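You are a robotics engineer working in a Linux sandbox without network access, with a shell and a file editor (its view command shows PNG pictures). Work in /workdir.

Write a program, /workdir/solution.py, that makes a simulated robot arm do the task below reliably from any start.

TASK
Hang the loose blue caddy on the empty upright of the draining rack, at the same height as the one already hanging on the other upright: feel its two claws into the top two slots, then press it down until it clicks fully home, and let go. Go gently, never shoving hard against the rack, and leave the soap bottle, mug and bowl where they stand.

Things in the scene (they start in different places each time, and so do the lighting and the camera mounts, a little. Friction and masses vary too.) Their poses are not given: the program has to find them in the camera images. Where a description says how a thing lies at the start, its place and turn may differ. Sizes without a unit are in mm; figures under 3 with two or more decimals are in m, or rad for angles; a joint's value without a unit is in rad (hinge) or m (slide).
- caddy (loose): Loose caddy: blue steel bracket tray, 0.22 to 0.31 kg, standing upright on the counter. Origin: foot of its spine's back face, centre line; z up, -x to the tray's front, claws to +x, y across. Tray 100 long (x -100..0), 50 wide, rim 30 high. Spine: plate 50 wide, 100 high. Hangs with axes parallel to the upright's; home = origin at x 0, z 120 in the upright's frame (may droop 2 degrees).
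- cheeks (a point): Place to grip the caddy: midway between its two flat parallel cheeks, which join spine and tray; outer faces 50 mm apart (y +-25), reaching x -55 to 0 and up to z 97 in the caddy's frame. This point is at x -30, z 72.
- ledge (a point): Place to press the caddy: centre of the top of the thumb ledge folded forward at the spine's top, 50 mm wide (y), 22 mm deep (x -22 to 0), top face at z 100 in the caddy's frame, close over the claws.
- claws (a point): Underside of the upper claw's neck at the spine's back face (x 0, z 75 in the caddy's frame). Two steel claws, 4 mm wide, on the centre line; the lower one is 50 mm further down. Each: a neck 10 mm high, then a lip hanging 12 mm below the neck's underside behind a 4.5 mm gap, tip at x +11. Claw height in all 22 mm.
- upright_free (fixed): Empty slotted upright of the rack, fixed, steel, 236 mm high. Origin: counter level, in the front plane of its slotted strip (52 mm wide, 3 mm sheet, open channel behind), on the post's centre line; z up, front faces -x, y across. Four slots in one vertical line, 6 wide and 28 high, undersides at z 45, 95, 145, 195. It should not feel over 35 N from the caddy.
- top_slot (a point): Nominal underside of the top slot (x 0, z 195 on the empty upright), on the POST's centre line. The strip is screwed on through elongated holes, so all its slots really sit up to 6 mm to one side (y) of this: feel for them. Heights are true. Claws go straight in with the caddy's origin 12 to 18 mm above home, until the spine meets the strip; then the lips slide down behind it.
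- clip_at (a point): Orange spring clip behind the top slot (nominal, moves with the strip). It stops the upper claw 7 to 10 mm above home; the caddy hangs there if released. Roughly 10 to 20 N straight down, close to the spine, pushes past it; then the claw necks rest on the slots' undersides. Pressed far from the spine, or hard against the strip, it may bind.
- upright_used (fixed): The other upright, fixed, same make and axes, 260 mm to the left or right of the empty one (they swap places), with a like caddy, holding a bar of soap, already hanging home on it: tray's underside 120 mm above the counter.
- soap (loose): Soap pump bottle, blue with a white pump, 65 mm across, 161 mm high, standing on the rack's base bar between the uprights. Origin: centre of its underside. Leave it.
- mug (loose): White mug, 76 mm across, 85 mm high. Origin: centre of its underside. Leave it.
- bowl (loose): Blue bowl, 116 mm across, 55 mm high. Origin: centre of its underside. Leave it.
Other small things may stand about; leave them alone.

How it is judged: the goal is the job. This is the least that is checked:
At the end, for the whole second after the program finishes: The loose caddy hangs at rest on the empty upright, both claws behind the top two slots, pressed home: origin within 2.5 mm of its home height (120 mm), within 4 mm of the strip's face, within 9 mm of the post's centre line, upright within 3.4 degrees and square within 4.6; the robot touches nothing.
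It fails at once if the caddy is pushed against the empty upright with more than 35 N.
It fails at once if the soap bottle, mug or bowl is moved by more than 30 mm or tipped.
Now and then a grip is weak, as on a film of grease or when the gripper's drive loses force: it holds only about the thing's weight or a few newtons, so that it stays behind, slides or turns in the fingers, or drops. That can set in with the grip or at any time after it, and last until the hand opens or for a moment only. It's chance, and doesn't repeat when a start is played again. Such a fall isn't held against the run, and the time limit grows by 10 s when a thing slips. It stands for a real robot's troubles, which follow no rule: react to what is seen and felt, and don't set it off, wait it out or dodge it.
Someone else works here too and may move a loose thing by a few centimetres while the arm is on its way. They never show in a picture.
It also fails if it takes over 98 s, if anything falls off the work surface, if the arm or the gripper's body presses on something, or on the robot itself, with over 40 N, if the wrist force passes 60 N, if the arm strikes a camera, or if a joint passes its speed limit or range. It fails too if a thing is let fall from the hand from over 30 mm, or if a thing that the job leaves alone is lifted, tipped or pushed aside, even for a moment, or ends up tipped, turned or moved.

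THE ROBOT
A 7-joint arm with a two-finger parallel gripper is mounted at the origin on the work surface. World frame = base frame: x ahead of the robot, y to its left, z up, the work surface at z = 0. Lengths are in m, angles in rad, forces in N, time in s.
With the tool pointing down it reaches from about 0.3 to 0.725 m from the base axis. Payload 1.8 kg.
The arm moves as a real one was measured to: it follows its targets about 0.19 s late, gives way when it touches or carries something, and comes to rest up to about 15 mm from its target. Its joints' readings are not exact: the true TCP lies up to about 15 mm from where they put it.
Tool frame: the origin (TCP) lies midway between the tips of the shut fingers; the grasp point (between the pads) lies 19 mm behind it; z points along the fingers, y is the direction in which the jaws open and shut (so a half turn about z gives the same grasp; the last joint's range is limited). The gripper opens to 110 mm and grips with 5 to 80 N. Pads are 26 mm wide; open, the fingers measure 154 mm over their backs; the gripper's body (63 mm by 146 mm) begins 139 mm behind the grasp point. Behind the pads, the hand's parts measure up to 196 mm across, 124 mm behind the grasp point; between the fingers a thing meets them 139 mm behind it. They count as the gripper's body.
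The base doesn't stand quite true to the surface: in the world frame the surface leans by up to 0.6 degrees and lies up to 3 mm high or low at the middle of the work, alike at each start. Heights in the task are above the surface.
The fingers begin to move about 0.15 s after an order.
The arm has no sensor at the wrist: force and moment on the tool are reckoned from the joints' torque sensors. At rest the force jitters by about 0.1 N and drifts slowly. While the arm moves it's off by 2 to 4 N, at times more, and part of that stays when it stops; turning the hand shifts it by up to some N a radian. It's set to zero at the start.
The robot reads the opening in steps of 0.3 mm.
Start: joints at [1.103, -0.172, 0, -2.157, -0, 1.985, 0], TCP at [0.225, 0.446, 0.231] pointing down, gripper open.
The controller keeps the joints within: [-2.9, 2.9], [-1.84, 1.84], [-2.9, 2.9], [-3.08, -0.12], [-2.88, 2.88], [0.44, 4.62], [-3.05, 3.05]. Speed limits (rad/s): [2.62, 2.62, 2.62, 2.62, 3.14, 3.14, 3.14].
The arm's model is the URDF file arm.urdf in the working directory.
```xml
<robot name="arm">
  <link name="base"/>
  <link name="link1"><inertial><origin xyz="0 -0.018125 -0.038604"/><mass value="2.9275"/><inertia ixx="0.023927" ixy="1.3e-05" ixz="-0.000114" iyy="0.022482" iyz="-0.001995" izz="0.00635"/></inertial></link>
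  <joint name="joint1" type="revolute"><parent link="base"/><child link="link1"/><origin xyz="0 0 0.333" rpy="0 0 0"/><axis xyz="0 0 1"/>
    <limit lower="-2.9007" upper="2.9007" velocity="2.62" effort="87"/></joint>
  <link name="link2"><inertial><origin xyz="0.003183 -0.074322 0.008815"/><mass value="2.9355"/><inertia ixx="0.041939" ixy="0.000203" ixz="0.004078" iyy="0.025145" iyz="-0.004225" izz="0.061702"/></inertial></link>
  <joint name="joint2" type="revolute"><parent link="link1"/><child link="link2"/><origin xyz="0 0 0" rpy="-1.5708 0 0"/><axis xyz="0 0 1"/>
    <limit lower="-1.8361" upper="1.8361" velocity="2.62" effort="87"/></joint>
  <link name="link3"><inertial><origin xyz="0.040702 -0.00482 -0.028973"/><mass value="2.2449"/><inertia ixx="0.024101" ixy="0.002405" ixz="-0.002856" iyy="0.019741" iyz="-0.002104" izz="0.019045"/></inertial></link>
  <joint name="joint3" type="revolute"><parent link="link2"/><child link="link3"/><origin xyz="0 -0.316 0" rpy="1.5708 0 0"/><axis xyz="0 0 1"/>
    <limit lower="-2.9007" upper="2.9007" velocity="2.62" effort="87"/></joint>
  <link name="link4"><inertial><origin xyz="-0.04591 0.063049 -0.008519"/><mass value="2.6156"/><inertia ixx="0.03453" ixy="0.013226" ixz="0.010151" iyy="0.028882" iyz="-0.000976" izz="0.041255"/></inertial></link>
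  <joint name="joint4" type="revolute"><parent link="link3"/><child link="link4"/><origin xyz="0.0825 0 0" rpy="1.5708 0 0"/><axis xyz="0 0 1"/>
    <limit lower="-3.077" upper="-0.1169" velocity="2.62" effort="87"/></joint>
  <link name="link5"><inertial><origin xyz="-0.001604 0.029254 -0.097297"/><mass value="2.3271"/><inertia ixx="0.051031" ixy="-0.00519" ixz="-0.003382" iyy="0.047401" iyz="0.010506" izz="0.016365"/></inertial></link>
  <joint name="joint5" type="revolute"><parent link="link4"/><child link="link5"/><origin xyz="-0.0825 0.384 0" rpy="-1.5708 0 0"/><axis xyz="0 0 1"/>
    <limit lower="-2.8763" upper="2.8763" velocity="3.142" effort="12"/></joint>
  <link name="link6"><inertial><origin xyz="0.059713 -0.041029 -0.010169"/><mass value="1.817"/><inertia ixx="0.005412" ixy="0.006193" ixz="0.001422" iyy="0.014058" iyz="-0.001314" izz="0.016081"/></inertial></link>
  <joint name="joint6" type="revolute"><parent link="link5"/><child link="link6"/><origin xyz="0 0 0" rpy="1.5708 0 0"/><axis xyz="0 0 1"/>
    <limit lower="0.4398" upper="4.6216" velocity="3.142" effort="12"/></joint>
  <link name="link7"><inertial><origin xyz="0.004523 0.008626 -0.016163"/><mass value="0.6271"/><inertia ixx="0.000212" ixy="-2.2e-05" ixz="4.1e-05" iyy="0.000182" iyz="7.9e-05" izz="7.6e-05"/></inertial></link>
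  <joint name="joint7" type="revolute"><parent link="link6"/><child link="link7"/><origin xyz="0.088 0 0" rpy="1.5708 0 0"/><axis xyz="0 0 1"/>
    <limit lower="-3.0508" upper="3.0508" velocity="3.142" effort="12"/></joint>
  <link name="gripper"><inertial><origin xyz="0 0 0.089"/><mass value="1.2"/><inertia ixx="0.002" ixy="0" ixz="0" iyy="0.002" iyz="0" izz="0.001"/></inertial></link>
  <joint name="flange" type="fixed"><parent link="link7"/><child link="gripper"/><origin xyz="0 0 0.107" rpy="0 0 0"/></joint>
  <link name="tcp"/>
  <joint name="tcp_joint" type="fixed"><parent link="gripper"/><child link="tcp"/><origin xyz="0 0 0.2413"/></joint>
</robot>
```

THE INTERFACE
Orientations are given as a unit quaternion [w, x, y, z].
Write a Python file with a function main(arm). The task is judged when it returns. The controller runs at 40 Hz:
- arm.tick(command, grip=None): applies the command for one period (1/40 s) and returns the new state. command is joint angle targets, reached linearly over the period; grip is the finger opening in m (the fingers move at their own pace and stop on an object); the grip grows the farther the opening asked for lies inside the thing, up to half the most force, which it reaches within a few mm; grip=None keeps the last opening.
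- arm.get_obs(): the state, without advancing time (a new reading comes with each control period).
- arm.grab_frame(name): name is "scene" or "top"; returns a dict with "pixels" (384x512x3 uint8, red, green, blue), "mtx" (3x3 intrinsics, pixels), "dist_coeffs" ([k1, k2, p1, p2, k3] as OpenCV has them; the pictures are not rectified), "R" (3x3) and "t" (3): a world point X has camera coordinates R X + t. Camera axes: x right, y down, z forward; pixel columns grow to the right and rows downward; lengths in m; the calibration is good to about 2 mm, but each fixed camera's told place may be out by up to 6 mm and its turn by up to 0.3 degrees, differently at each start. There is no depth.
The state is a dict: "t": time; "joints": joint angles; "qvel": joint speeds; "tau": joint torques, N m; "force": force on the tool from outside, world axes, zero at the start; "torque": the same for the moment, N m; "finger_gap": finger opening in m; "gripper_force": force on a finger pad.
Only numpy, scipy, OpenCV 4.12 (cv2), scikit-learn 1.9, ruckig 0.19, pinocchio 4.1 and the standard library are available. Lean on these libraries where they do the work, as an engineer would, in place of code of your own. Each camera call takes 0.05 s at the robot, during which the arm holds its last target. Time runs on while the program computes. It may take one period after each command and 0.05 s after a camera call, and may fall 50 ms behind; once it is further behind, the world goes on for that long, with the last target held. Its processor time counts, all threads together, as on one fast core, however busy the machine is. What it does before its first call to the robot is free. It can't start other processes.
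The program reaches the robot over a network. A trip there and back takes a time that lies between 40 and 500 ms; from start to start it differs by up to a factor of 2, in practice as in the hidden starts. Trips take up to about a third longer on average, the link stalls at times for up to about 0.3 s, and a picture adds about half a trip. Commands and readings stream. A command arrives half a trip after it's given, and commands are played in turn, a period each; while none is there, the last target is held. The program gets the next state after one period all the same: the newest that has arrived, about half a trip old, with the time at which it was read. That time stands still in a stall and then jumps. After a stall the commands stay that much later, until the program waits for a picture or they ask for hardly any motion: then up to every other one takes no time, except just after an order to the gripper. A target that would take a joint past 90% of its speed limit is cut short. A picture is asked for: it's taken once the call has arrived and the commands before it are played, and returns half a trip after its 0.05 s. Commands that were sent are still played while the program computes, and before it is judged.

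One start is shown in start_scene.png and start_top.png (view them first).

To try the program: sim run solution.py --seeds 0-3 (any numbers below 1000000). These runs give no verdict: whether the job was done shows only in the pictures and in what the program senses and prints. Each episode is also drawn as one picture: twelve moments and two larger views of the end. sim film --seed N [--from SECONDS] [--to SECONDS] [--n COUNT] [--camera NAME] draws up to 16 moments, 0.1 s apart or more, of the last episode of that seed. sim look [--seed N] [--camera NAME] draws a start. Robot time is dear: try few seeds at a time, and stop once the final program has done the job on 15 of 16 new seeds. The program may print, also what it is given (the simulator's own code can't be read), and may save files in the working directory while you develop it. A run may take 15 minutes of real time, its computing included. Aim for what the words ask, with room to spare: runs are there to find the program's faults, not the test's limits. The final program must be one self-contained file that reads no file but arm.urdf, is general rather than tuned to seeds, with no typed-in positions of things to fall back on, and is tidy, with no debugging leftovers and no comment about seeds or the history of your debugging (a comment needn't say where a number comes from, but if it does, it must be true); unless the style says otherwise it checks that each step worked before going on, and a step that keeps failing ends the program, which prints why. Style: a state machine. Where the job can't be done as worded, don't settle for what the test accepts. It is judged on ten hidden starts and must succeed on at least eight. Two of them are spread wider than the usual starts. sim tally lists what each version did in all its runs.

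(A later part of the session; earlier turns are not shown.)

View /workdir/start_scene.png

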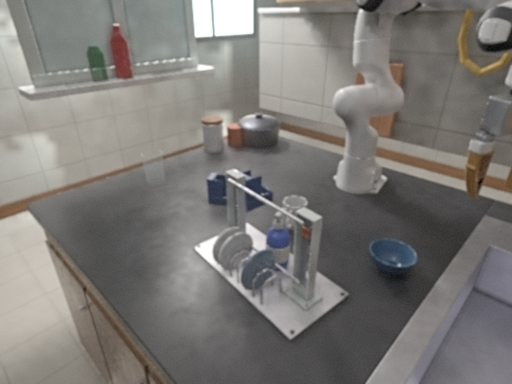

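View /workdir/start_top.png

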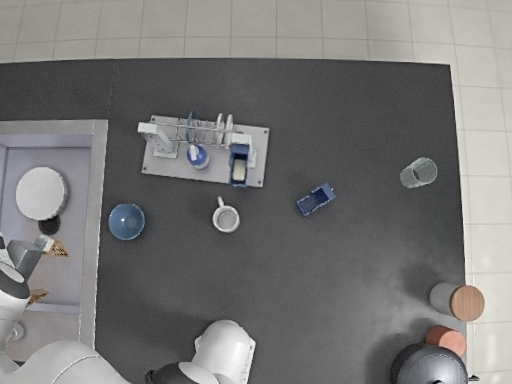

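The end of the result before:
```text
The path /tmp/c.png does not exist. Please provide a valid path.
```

```bash
cd /workdir; python dev/a1.py
```

View /tmp/a.png

View /tmp/b.png

View /tmp/c.png

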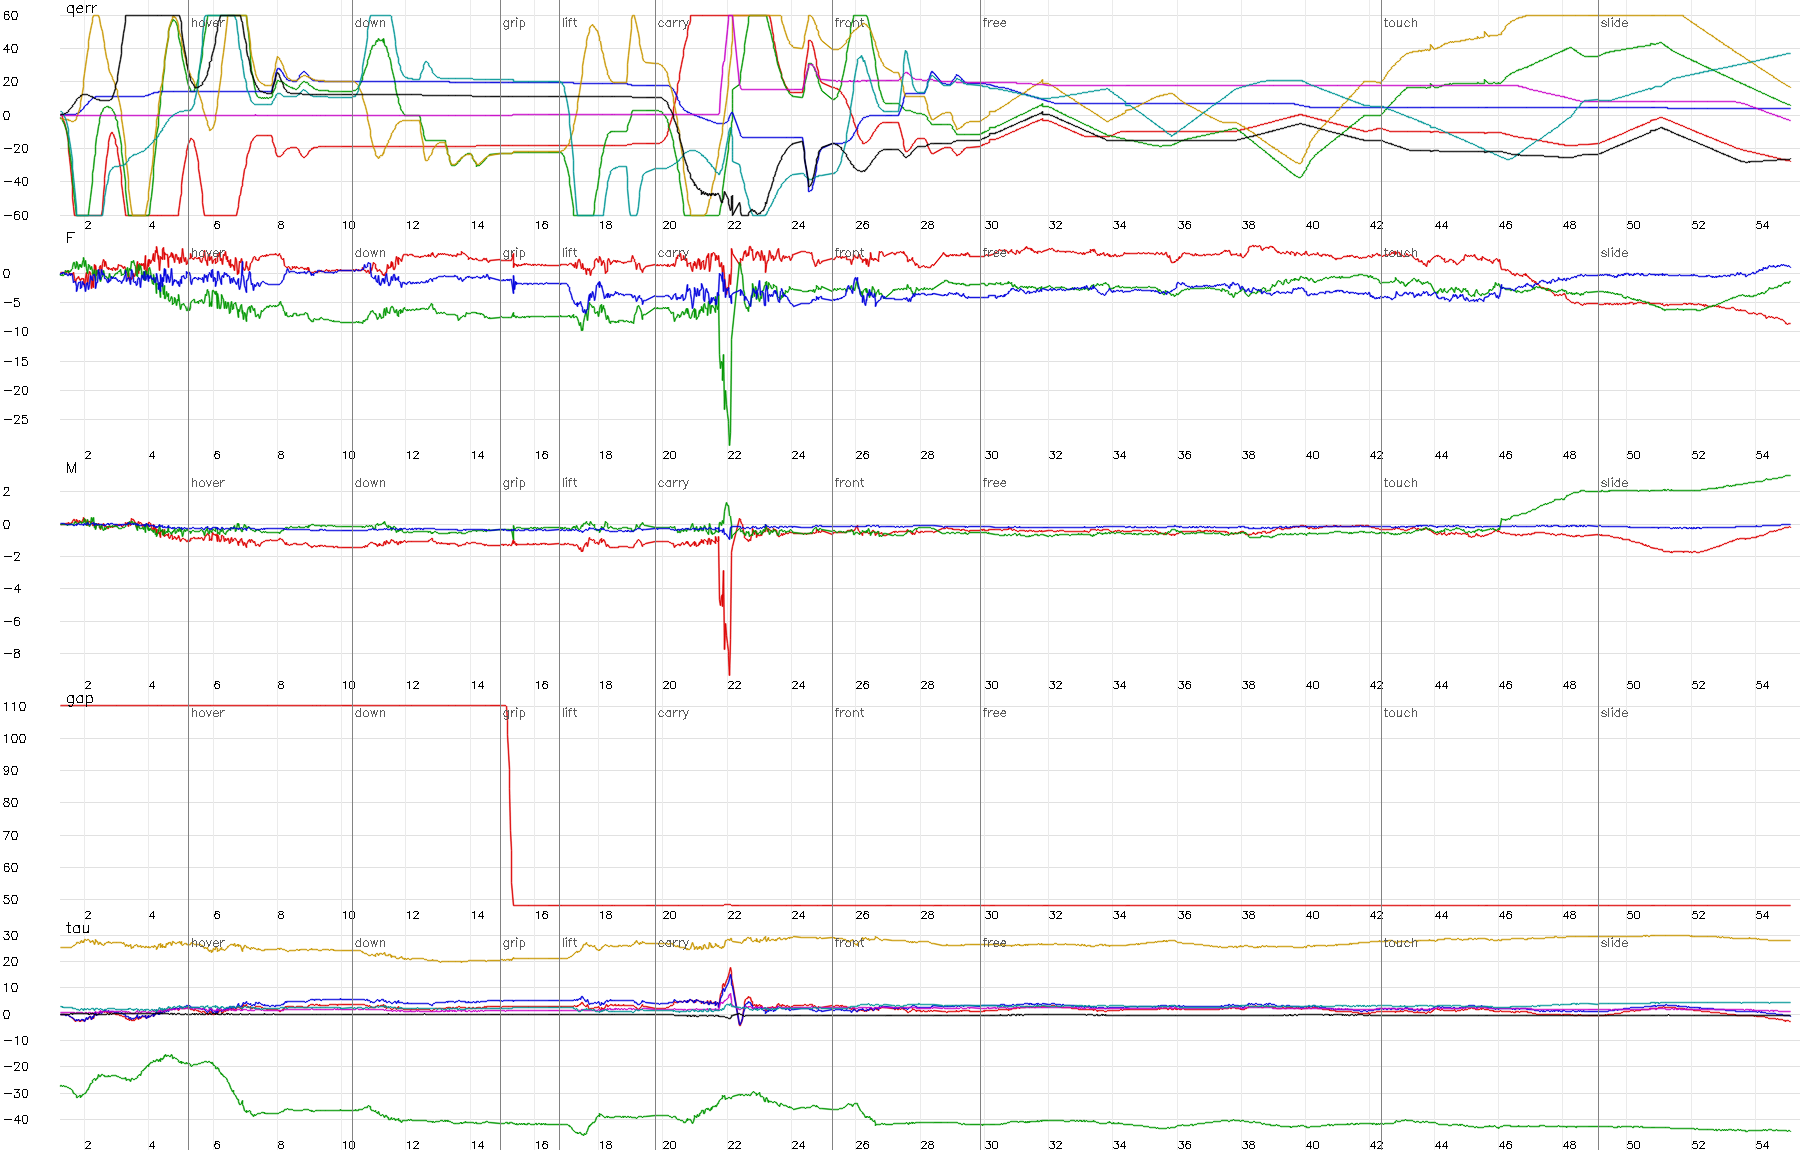

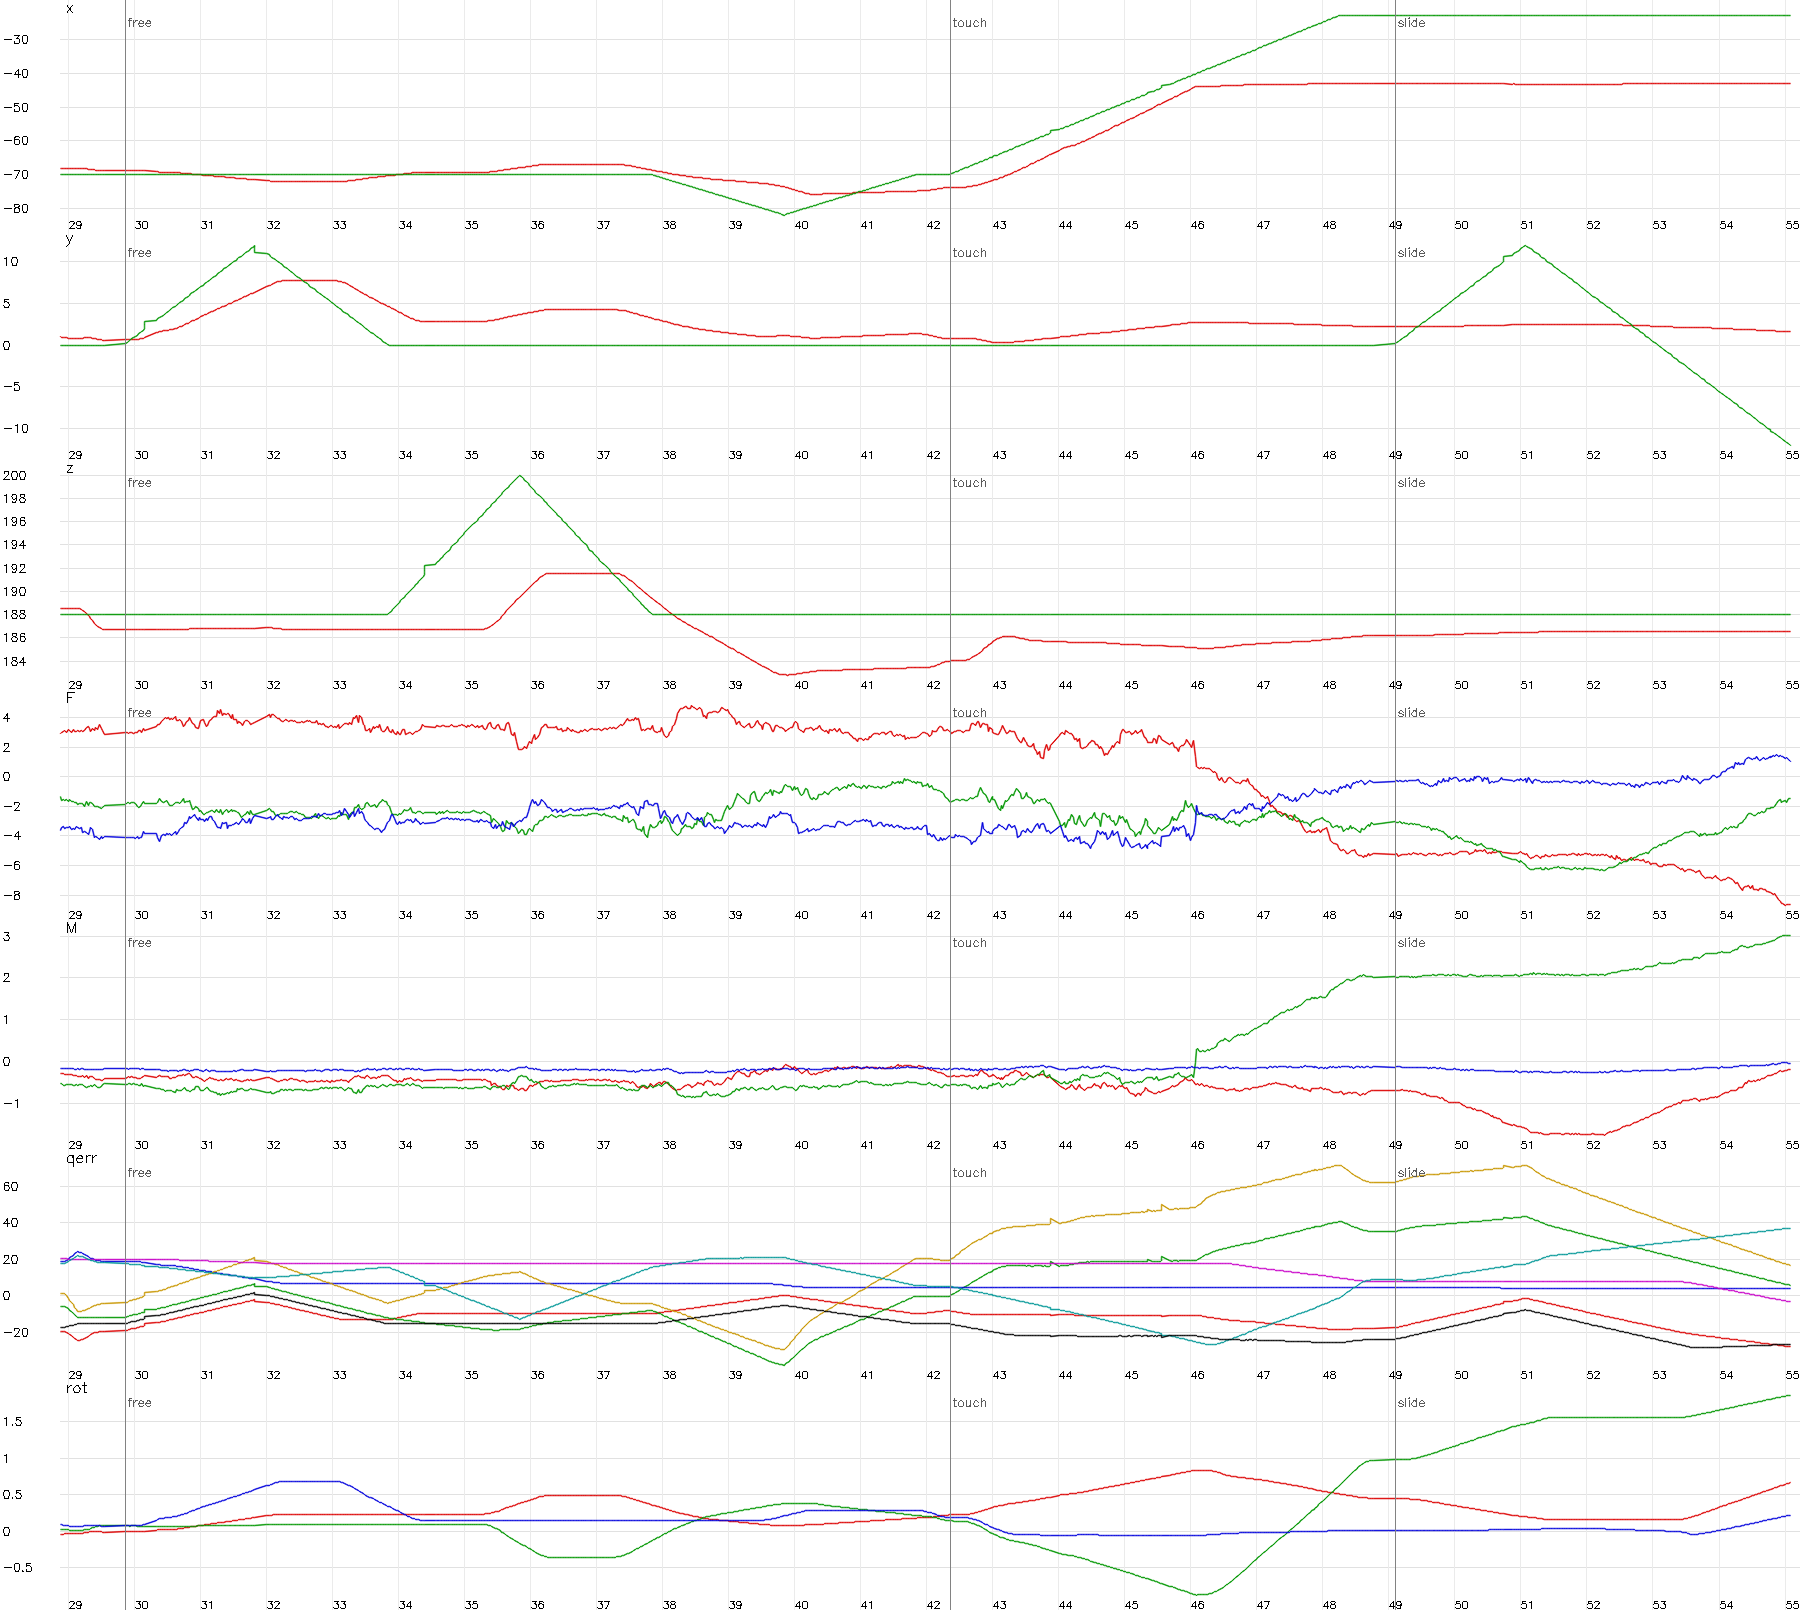

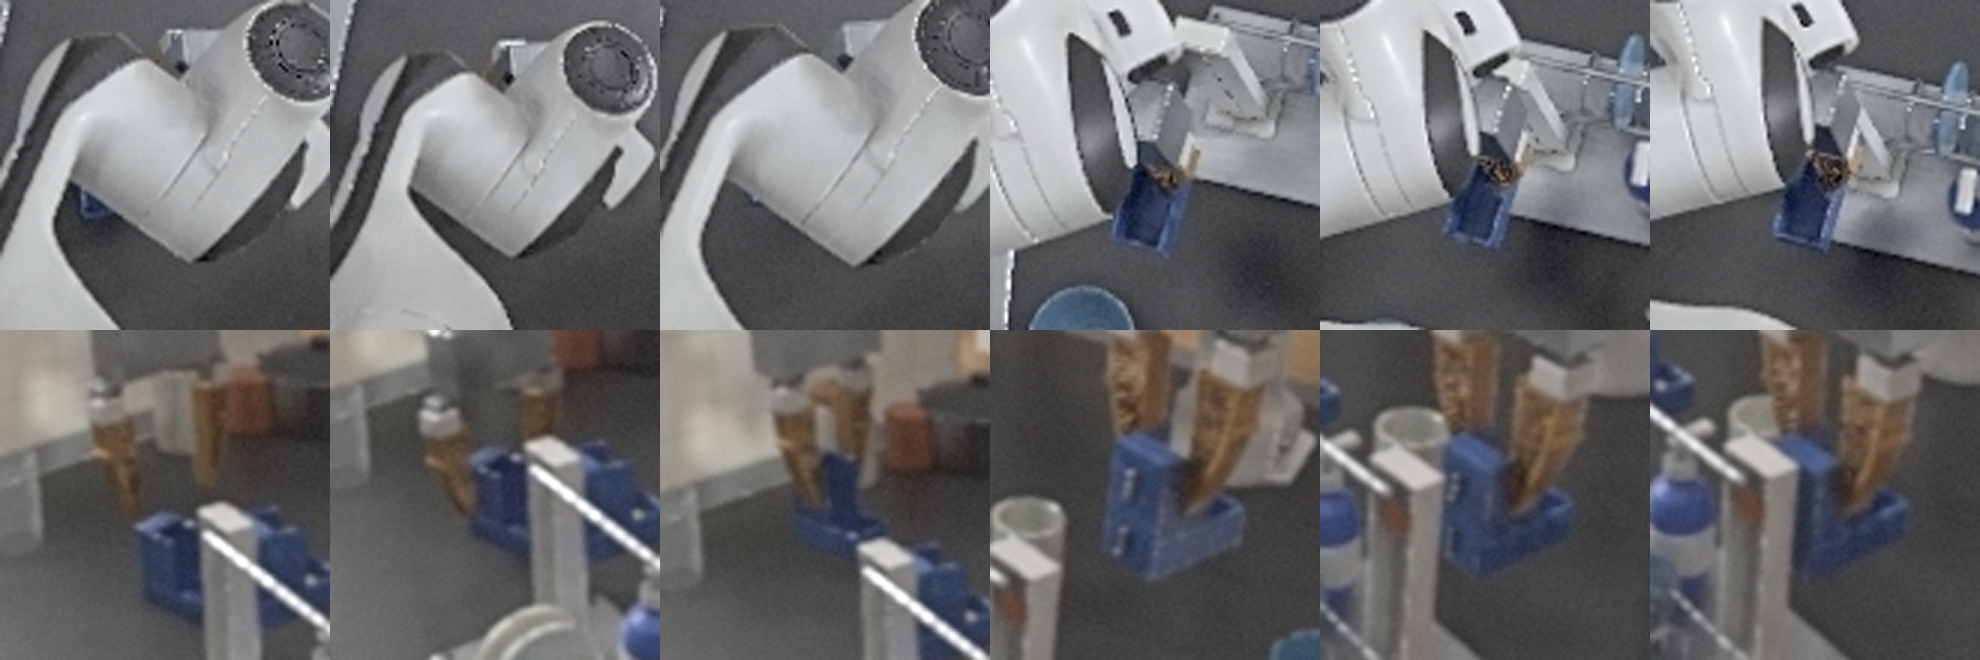

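```bash
cd /workdir; cat > dev/id.py <<'E'
from exp import *
from plot import *
from scipy.signal import savgol_filter as sg
d=pickle.load(open('data/e1_6407.pkl','rb'));L=d['log'];G=lambda k:np.array([l[k] for l in L]);t=G('t');tag=G('tag')
print(np.unique(np.round(np.diff(t),3),return_counts=True))
q,qd,cmd,tau=G('joints'),G('qvel'),G('cmd'),G('tau');qdd=sg(qd,5,2,deriv=1,delta=.025,axis=0)
print('noise',q[560:600].std(0),qd[560:600].std(0))
FL=M.getFrameId('gripper')
J=np.array([pin.computeFrameJacobian(M,D,x,FL,pin.LOCAL_WORLD_ALIGNED).copy() for x in q])
g=np.array([pin.computeGeneralizedGravity(M,D,x).copy() for x in q])
dyn=np.array([pin.rnea(M,D,*x).copy() for x in zip(q,qd,qdd)])-g
W=np.c_[G('force'),G('torque')];ext=np.einsum('nij,ni->nj',J,W)
print('tau resid',(tau-g-dyn+ext)[::150])
good=np.convolve(np.abs(np.gradient(t)-.025)>.011,np.ones(15),'same')==0
good&=~((t>21.3)&(t<23))
e0=np.zeros_like(ext)
held=(t>17.2);Jt=np.array([pin.computeFrameJacobian(M,D,x,F,pin.LOCAL_WORLD_ALIGNED).copy() for x in q])
Fe=np.zeros((len(t),3));Fe[held,2]=-2.6;c=t>46.1;Fe[c]+=W[c,:3]-W[(t>44)&(t<45.8),:3].mean(0)
e0=np.einsum('nij,ni->nj',Jt[:,:3],Fe)
for dl in (2,3,4,5,6,7):
    e=np.roll(cmd,dl,0)-q
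    def res(p):
        Kq,Dq,Fc,B,Ar=p[:35].reshape(5,7);Kx=np.repeat(p[35:37],3);Dx=np.repeat(p[37:39],3)
        T=Kq*e-Dq*qd+np.einsum('nij,ni->nj',J,Kx*np.einsum('nij,nj->ni',J,e)-Dx*np.einsum('nij,nj->ni',J,qd))-dyn-Ar*qdd+e0-B
        res.T=T
        mv=np.abs(qd)>.004
        r=np.where(mv,T-Fc*np.sign(qd),np.sign(T)*np.maximum(np.abs(T)-Fc,0))
        return (r/np.abs(Fc))[good][::2].ravel()
    p0=np.r_[40,30,50,25,35,25,10,4,6,5,5,3,2,1,[.7]*7,[0]*7,[.1]*7,400,15,37,2.]
    free=np.r_[np.zeros(7,bool),np.ones(32,bool)]
    def rr(x): p=p0.copy();p[free]=x;return res(p)
    r=least_squares(rr,p0[free],loss='soft_l1',f_scale=.1,max_nfev=25);p=p0.copy();p[free]=r.x
    print(dl,r.cost,np.median(np.abs(r.fun)),'\n',p[:35].reshape(5,7).round(2),p[35:])
    if dl==4: res(p);plot(t,[('j%d'%j,np.c_[res.T[:,j].clip(-2.5,2.5),np.clip(qd[:,j]/.004,-1,1)*p[14+j]]) for j in range(7)],'/tmp/a.png',tag,H=180)
E
python dev/id.py
```

View /tmp/a.png

```text
(array([0.   , 0.008, 0.017, 0.025, 0.033, 0.042, 0.058, 0.067, 0.083, 0.1  , 0.125, 0.142, 0.167, 0.183, 0.192, 0.225, 0.233, 0.267, 0.275, 0.317, 0.325,
       0.333, 0.375]), array([ 71,  42, 481, 940, 480,  33,   1,   1,   1,   1,   1,   2,   1,   1,   1,   1,   1,   1,   1,   1,   2,   3,   1]))
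noise [0. 0. 0. 0. 0. 0. 0.] [0.0004 0.0005 0.0005 0.0004 0.0003 0.0004 0.0005]
tau resid [[-0.0994 -0.4156 -0.0494  0.218   0.0205  0.0332  0.0501]
 [-0.8444 -0.103  -0.2802  1.8983 -0.2299  0.7546  0.3235]
 [-1.1416 -0.0067  0.7167  1.7706  0.1186  0.9126  0.3091]
 [-1.1705 -1.4719  0.681   0.1895  0.1776  0.901   0.2885]
 [-0.9713 -2.2062  0.7002  0.0745  0.1648  0.4525  0.2327]
 [ 0.7477 -2.2957  0.7511  0.2699  0.0092 -0.6262 -0.3025]
 [ 0.9798  0.7548 -0.5213  1.3413  1.0222 -0.6957 -0.3495]
 [-0.7429 -0.3335  0.9264  0.2937  0.9901  0.7724 -0.2464]
 [-0.8328 -0.471  -0.0577  0.7939  0.8551  0.7569  0.0423]
 [-0.7528 -1.514   0.0917  0.7283  0.7637  0.177  -0.1972]
 [ 0.2503 -2.2262  0.716   0.4776  0.9066  0.8324 -0.1718]
 [-0.7454 -0.073  -0.1725  1.7397  0.7404  0.3428 -0.376 ]
 [-0.8624  0.473   0.2686  1.0327  1.2116 -1.3638 -0.3875]
 [-0.6605  0.501   0.0203  0.3743  0.5679 -1.6407 -0.0935]]
2 156.8584945608945 0.0 
 [[ 40.    30.    50.    25.    35.    25.    10.  ]
 [ 80.86 -28.68   0.96 -27.18   4.09   4.3    7.54]
 [ 21.96   9.69   9.76  12.44   4.26   0.82 -12.16]
 [ 20.83  -4.    -3.11  -7.03  -3.06   0.21  -0.47]
 [  9.73  -6.22  -8.63  10.01   2.04   0.1    7.19]] [397.6136  18.2385  51.3141  16.3132]
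3 156.77919871086706 0.0 
 [[ 40.    30.    50.    25.    35.    25.    10.  ]
 [ 92.51 -12.32   3.78 -10.79   4.29   2.81  -2.27]
 [ 22.55   6.61   8.2    6.64   4.17   0.94  -9.39]
 [ 21.51  -3.85  -2.82  -2.63  -2.93   0.29  -0.29]
 [ 10.01  -0.45  -4.75   1.43   2.42   0.04   4.77]] [402.1368  23.6516  15.8262  15.5544]
4 161.12496643550924 0.0 
 [[ 40.    30.    50.    25.    35.    25.    10.  ]
 [ 72.52 -15.15  -4.42 -31.26   3.47   2.39 -13.38]
 [ 21.73   7.08   7.11  15.42  15.02   0.86  -9.24]
 [ 20.94  -3.98  -3.56  -8.17 -13.77   0.25  -0.3 ]
 [  7.86  -2.38   2.08 -34.66   1.56   0.01   1.58]] [404.7477  20.311   11.0173  12.9865]
5 60.774048165066766 0.0 
 [[  40.     30.     50.     25.     35.     25.     10.  ]
 [ -10.14    6.06 -105.26 -272.86    8.31    2.55  -58.04]
 [ 146.      1.27   47.7    37.89   23.05    0.77   11.75]
 [ 140.04   -1.04  -41.16  -14.41  -21.95    0.06    9.39]
 [  -0.97    0.05  -26.79  -12.54   -0.28    0.09    1.37]] [352.2973  13.0226  33.2283   1.2033]
6 70.42271129218794 0.0 
 [[  40.     30.     50.     25.     35.     25.     10.  ]
 [  -3.46 -251.52 -205.98 -188.32    1.83    1.34 -132.13]
 [ 109.59   55.38   14.9    19.32   25.22    0.84   25.15]
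 [ 104.85  -25.06   -9.23   -1.38  -23.93    0.05   20.28]
 [  -1.12  -14.41  -11.97  -10.7    -0.22    0.06    2.75]] [244.859   17.8445 -10.4233   2.2293]
7 69.83364125237858 0.0 
 [[  40.     30.     50.     25.     35.     25.     10.  ]
 [ -23.99  -97.05 -207.03 -163.      1.19    0.67 -193.58]
 [ 196.44   21.65   38.5    31.87   28.52    0.85   36.46]
 [ 186.92   -8.81  -30.85  -15.12  -27.18    0.04   29.51]
 [  -2.21   -6.29  -35.13   -9.81   -0.5     0.01    3.82]] [234.1367  18.25   -17.572    2.2654]
```

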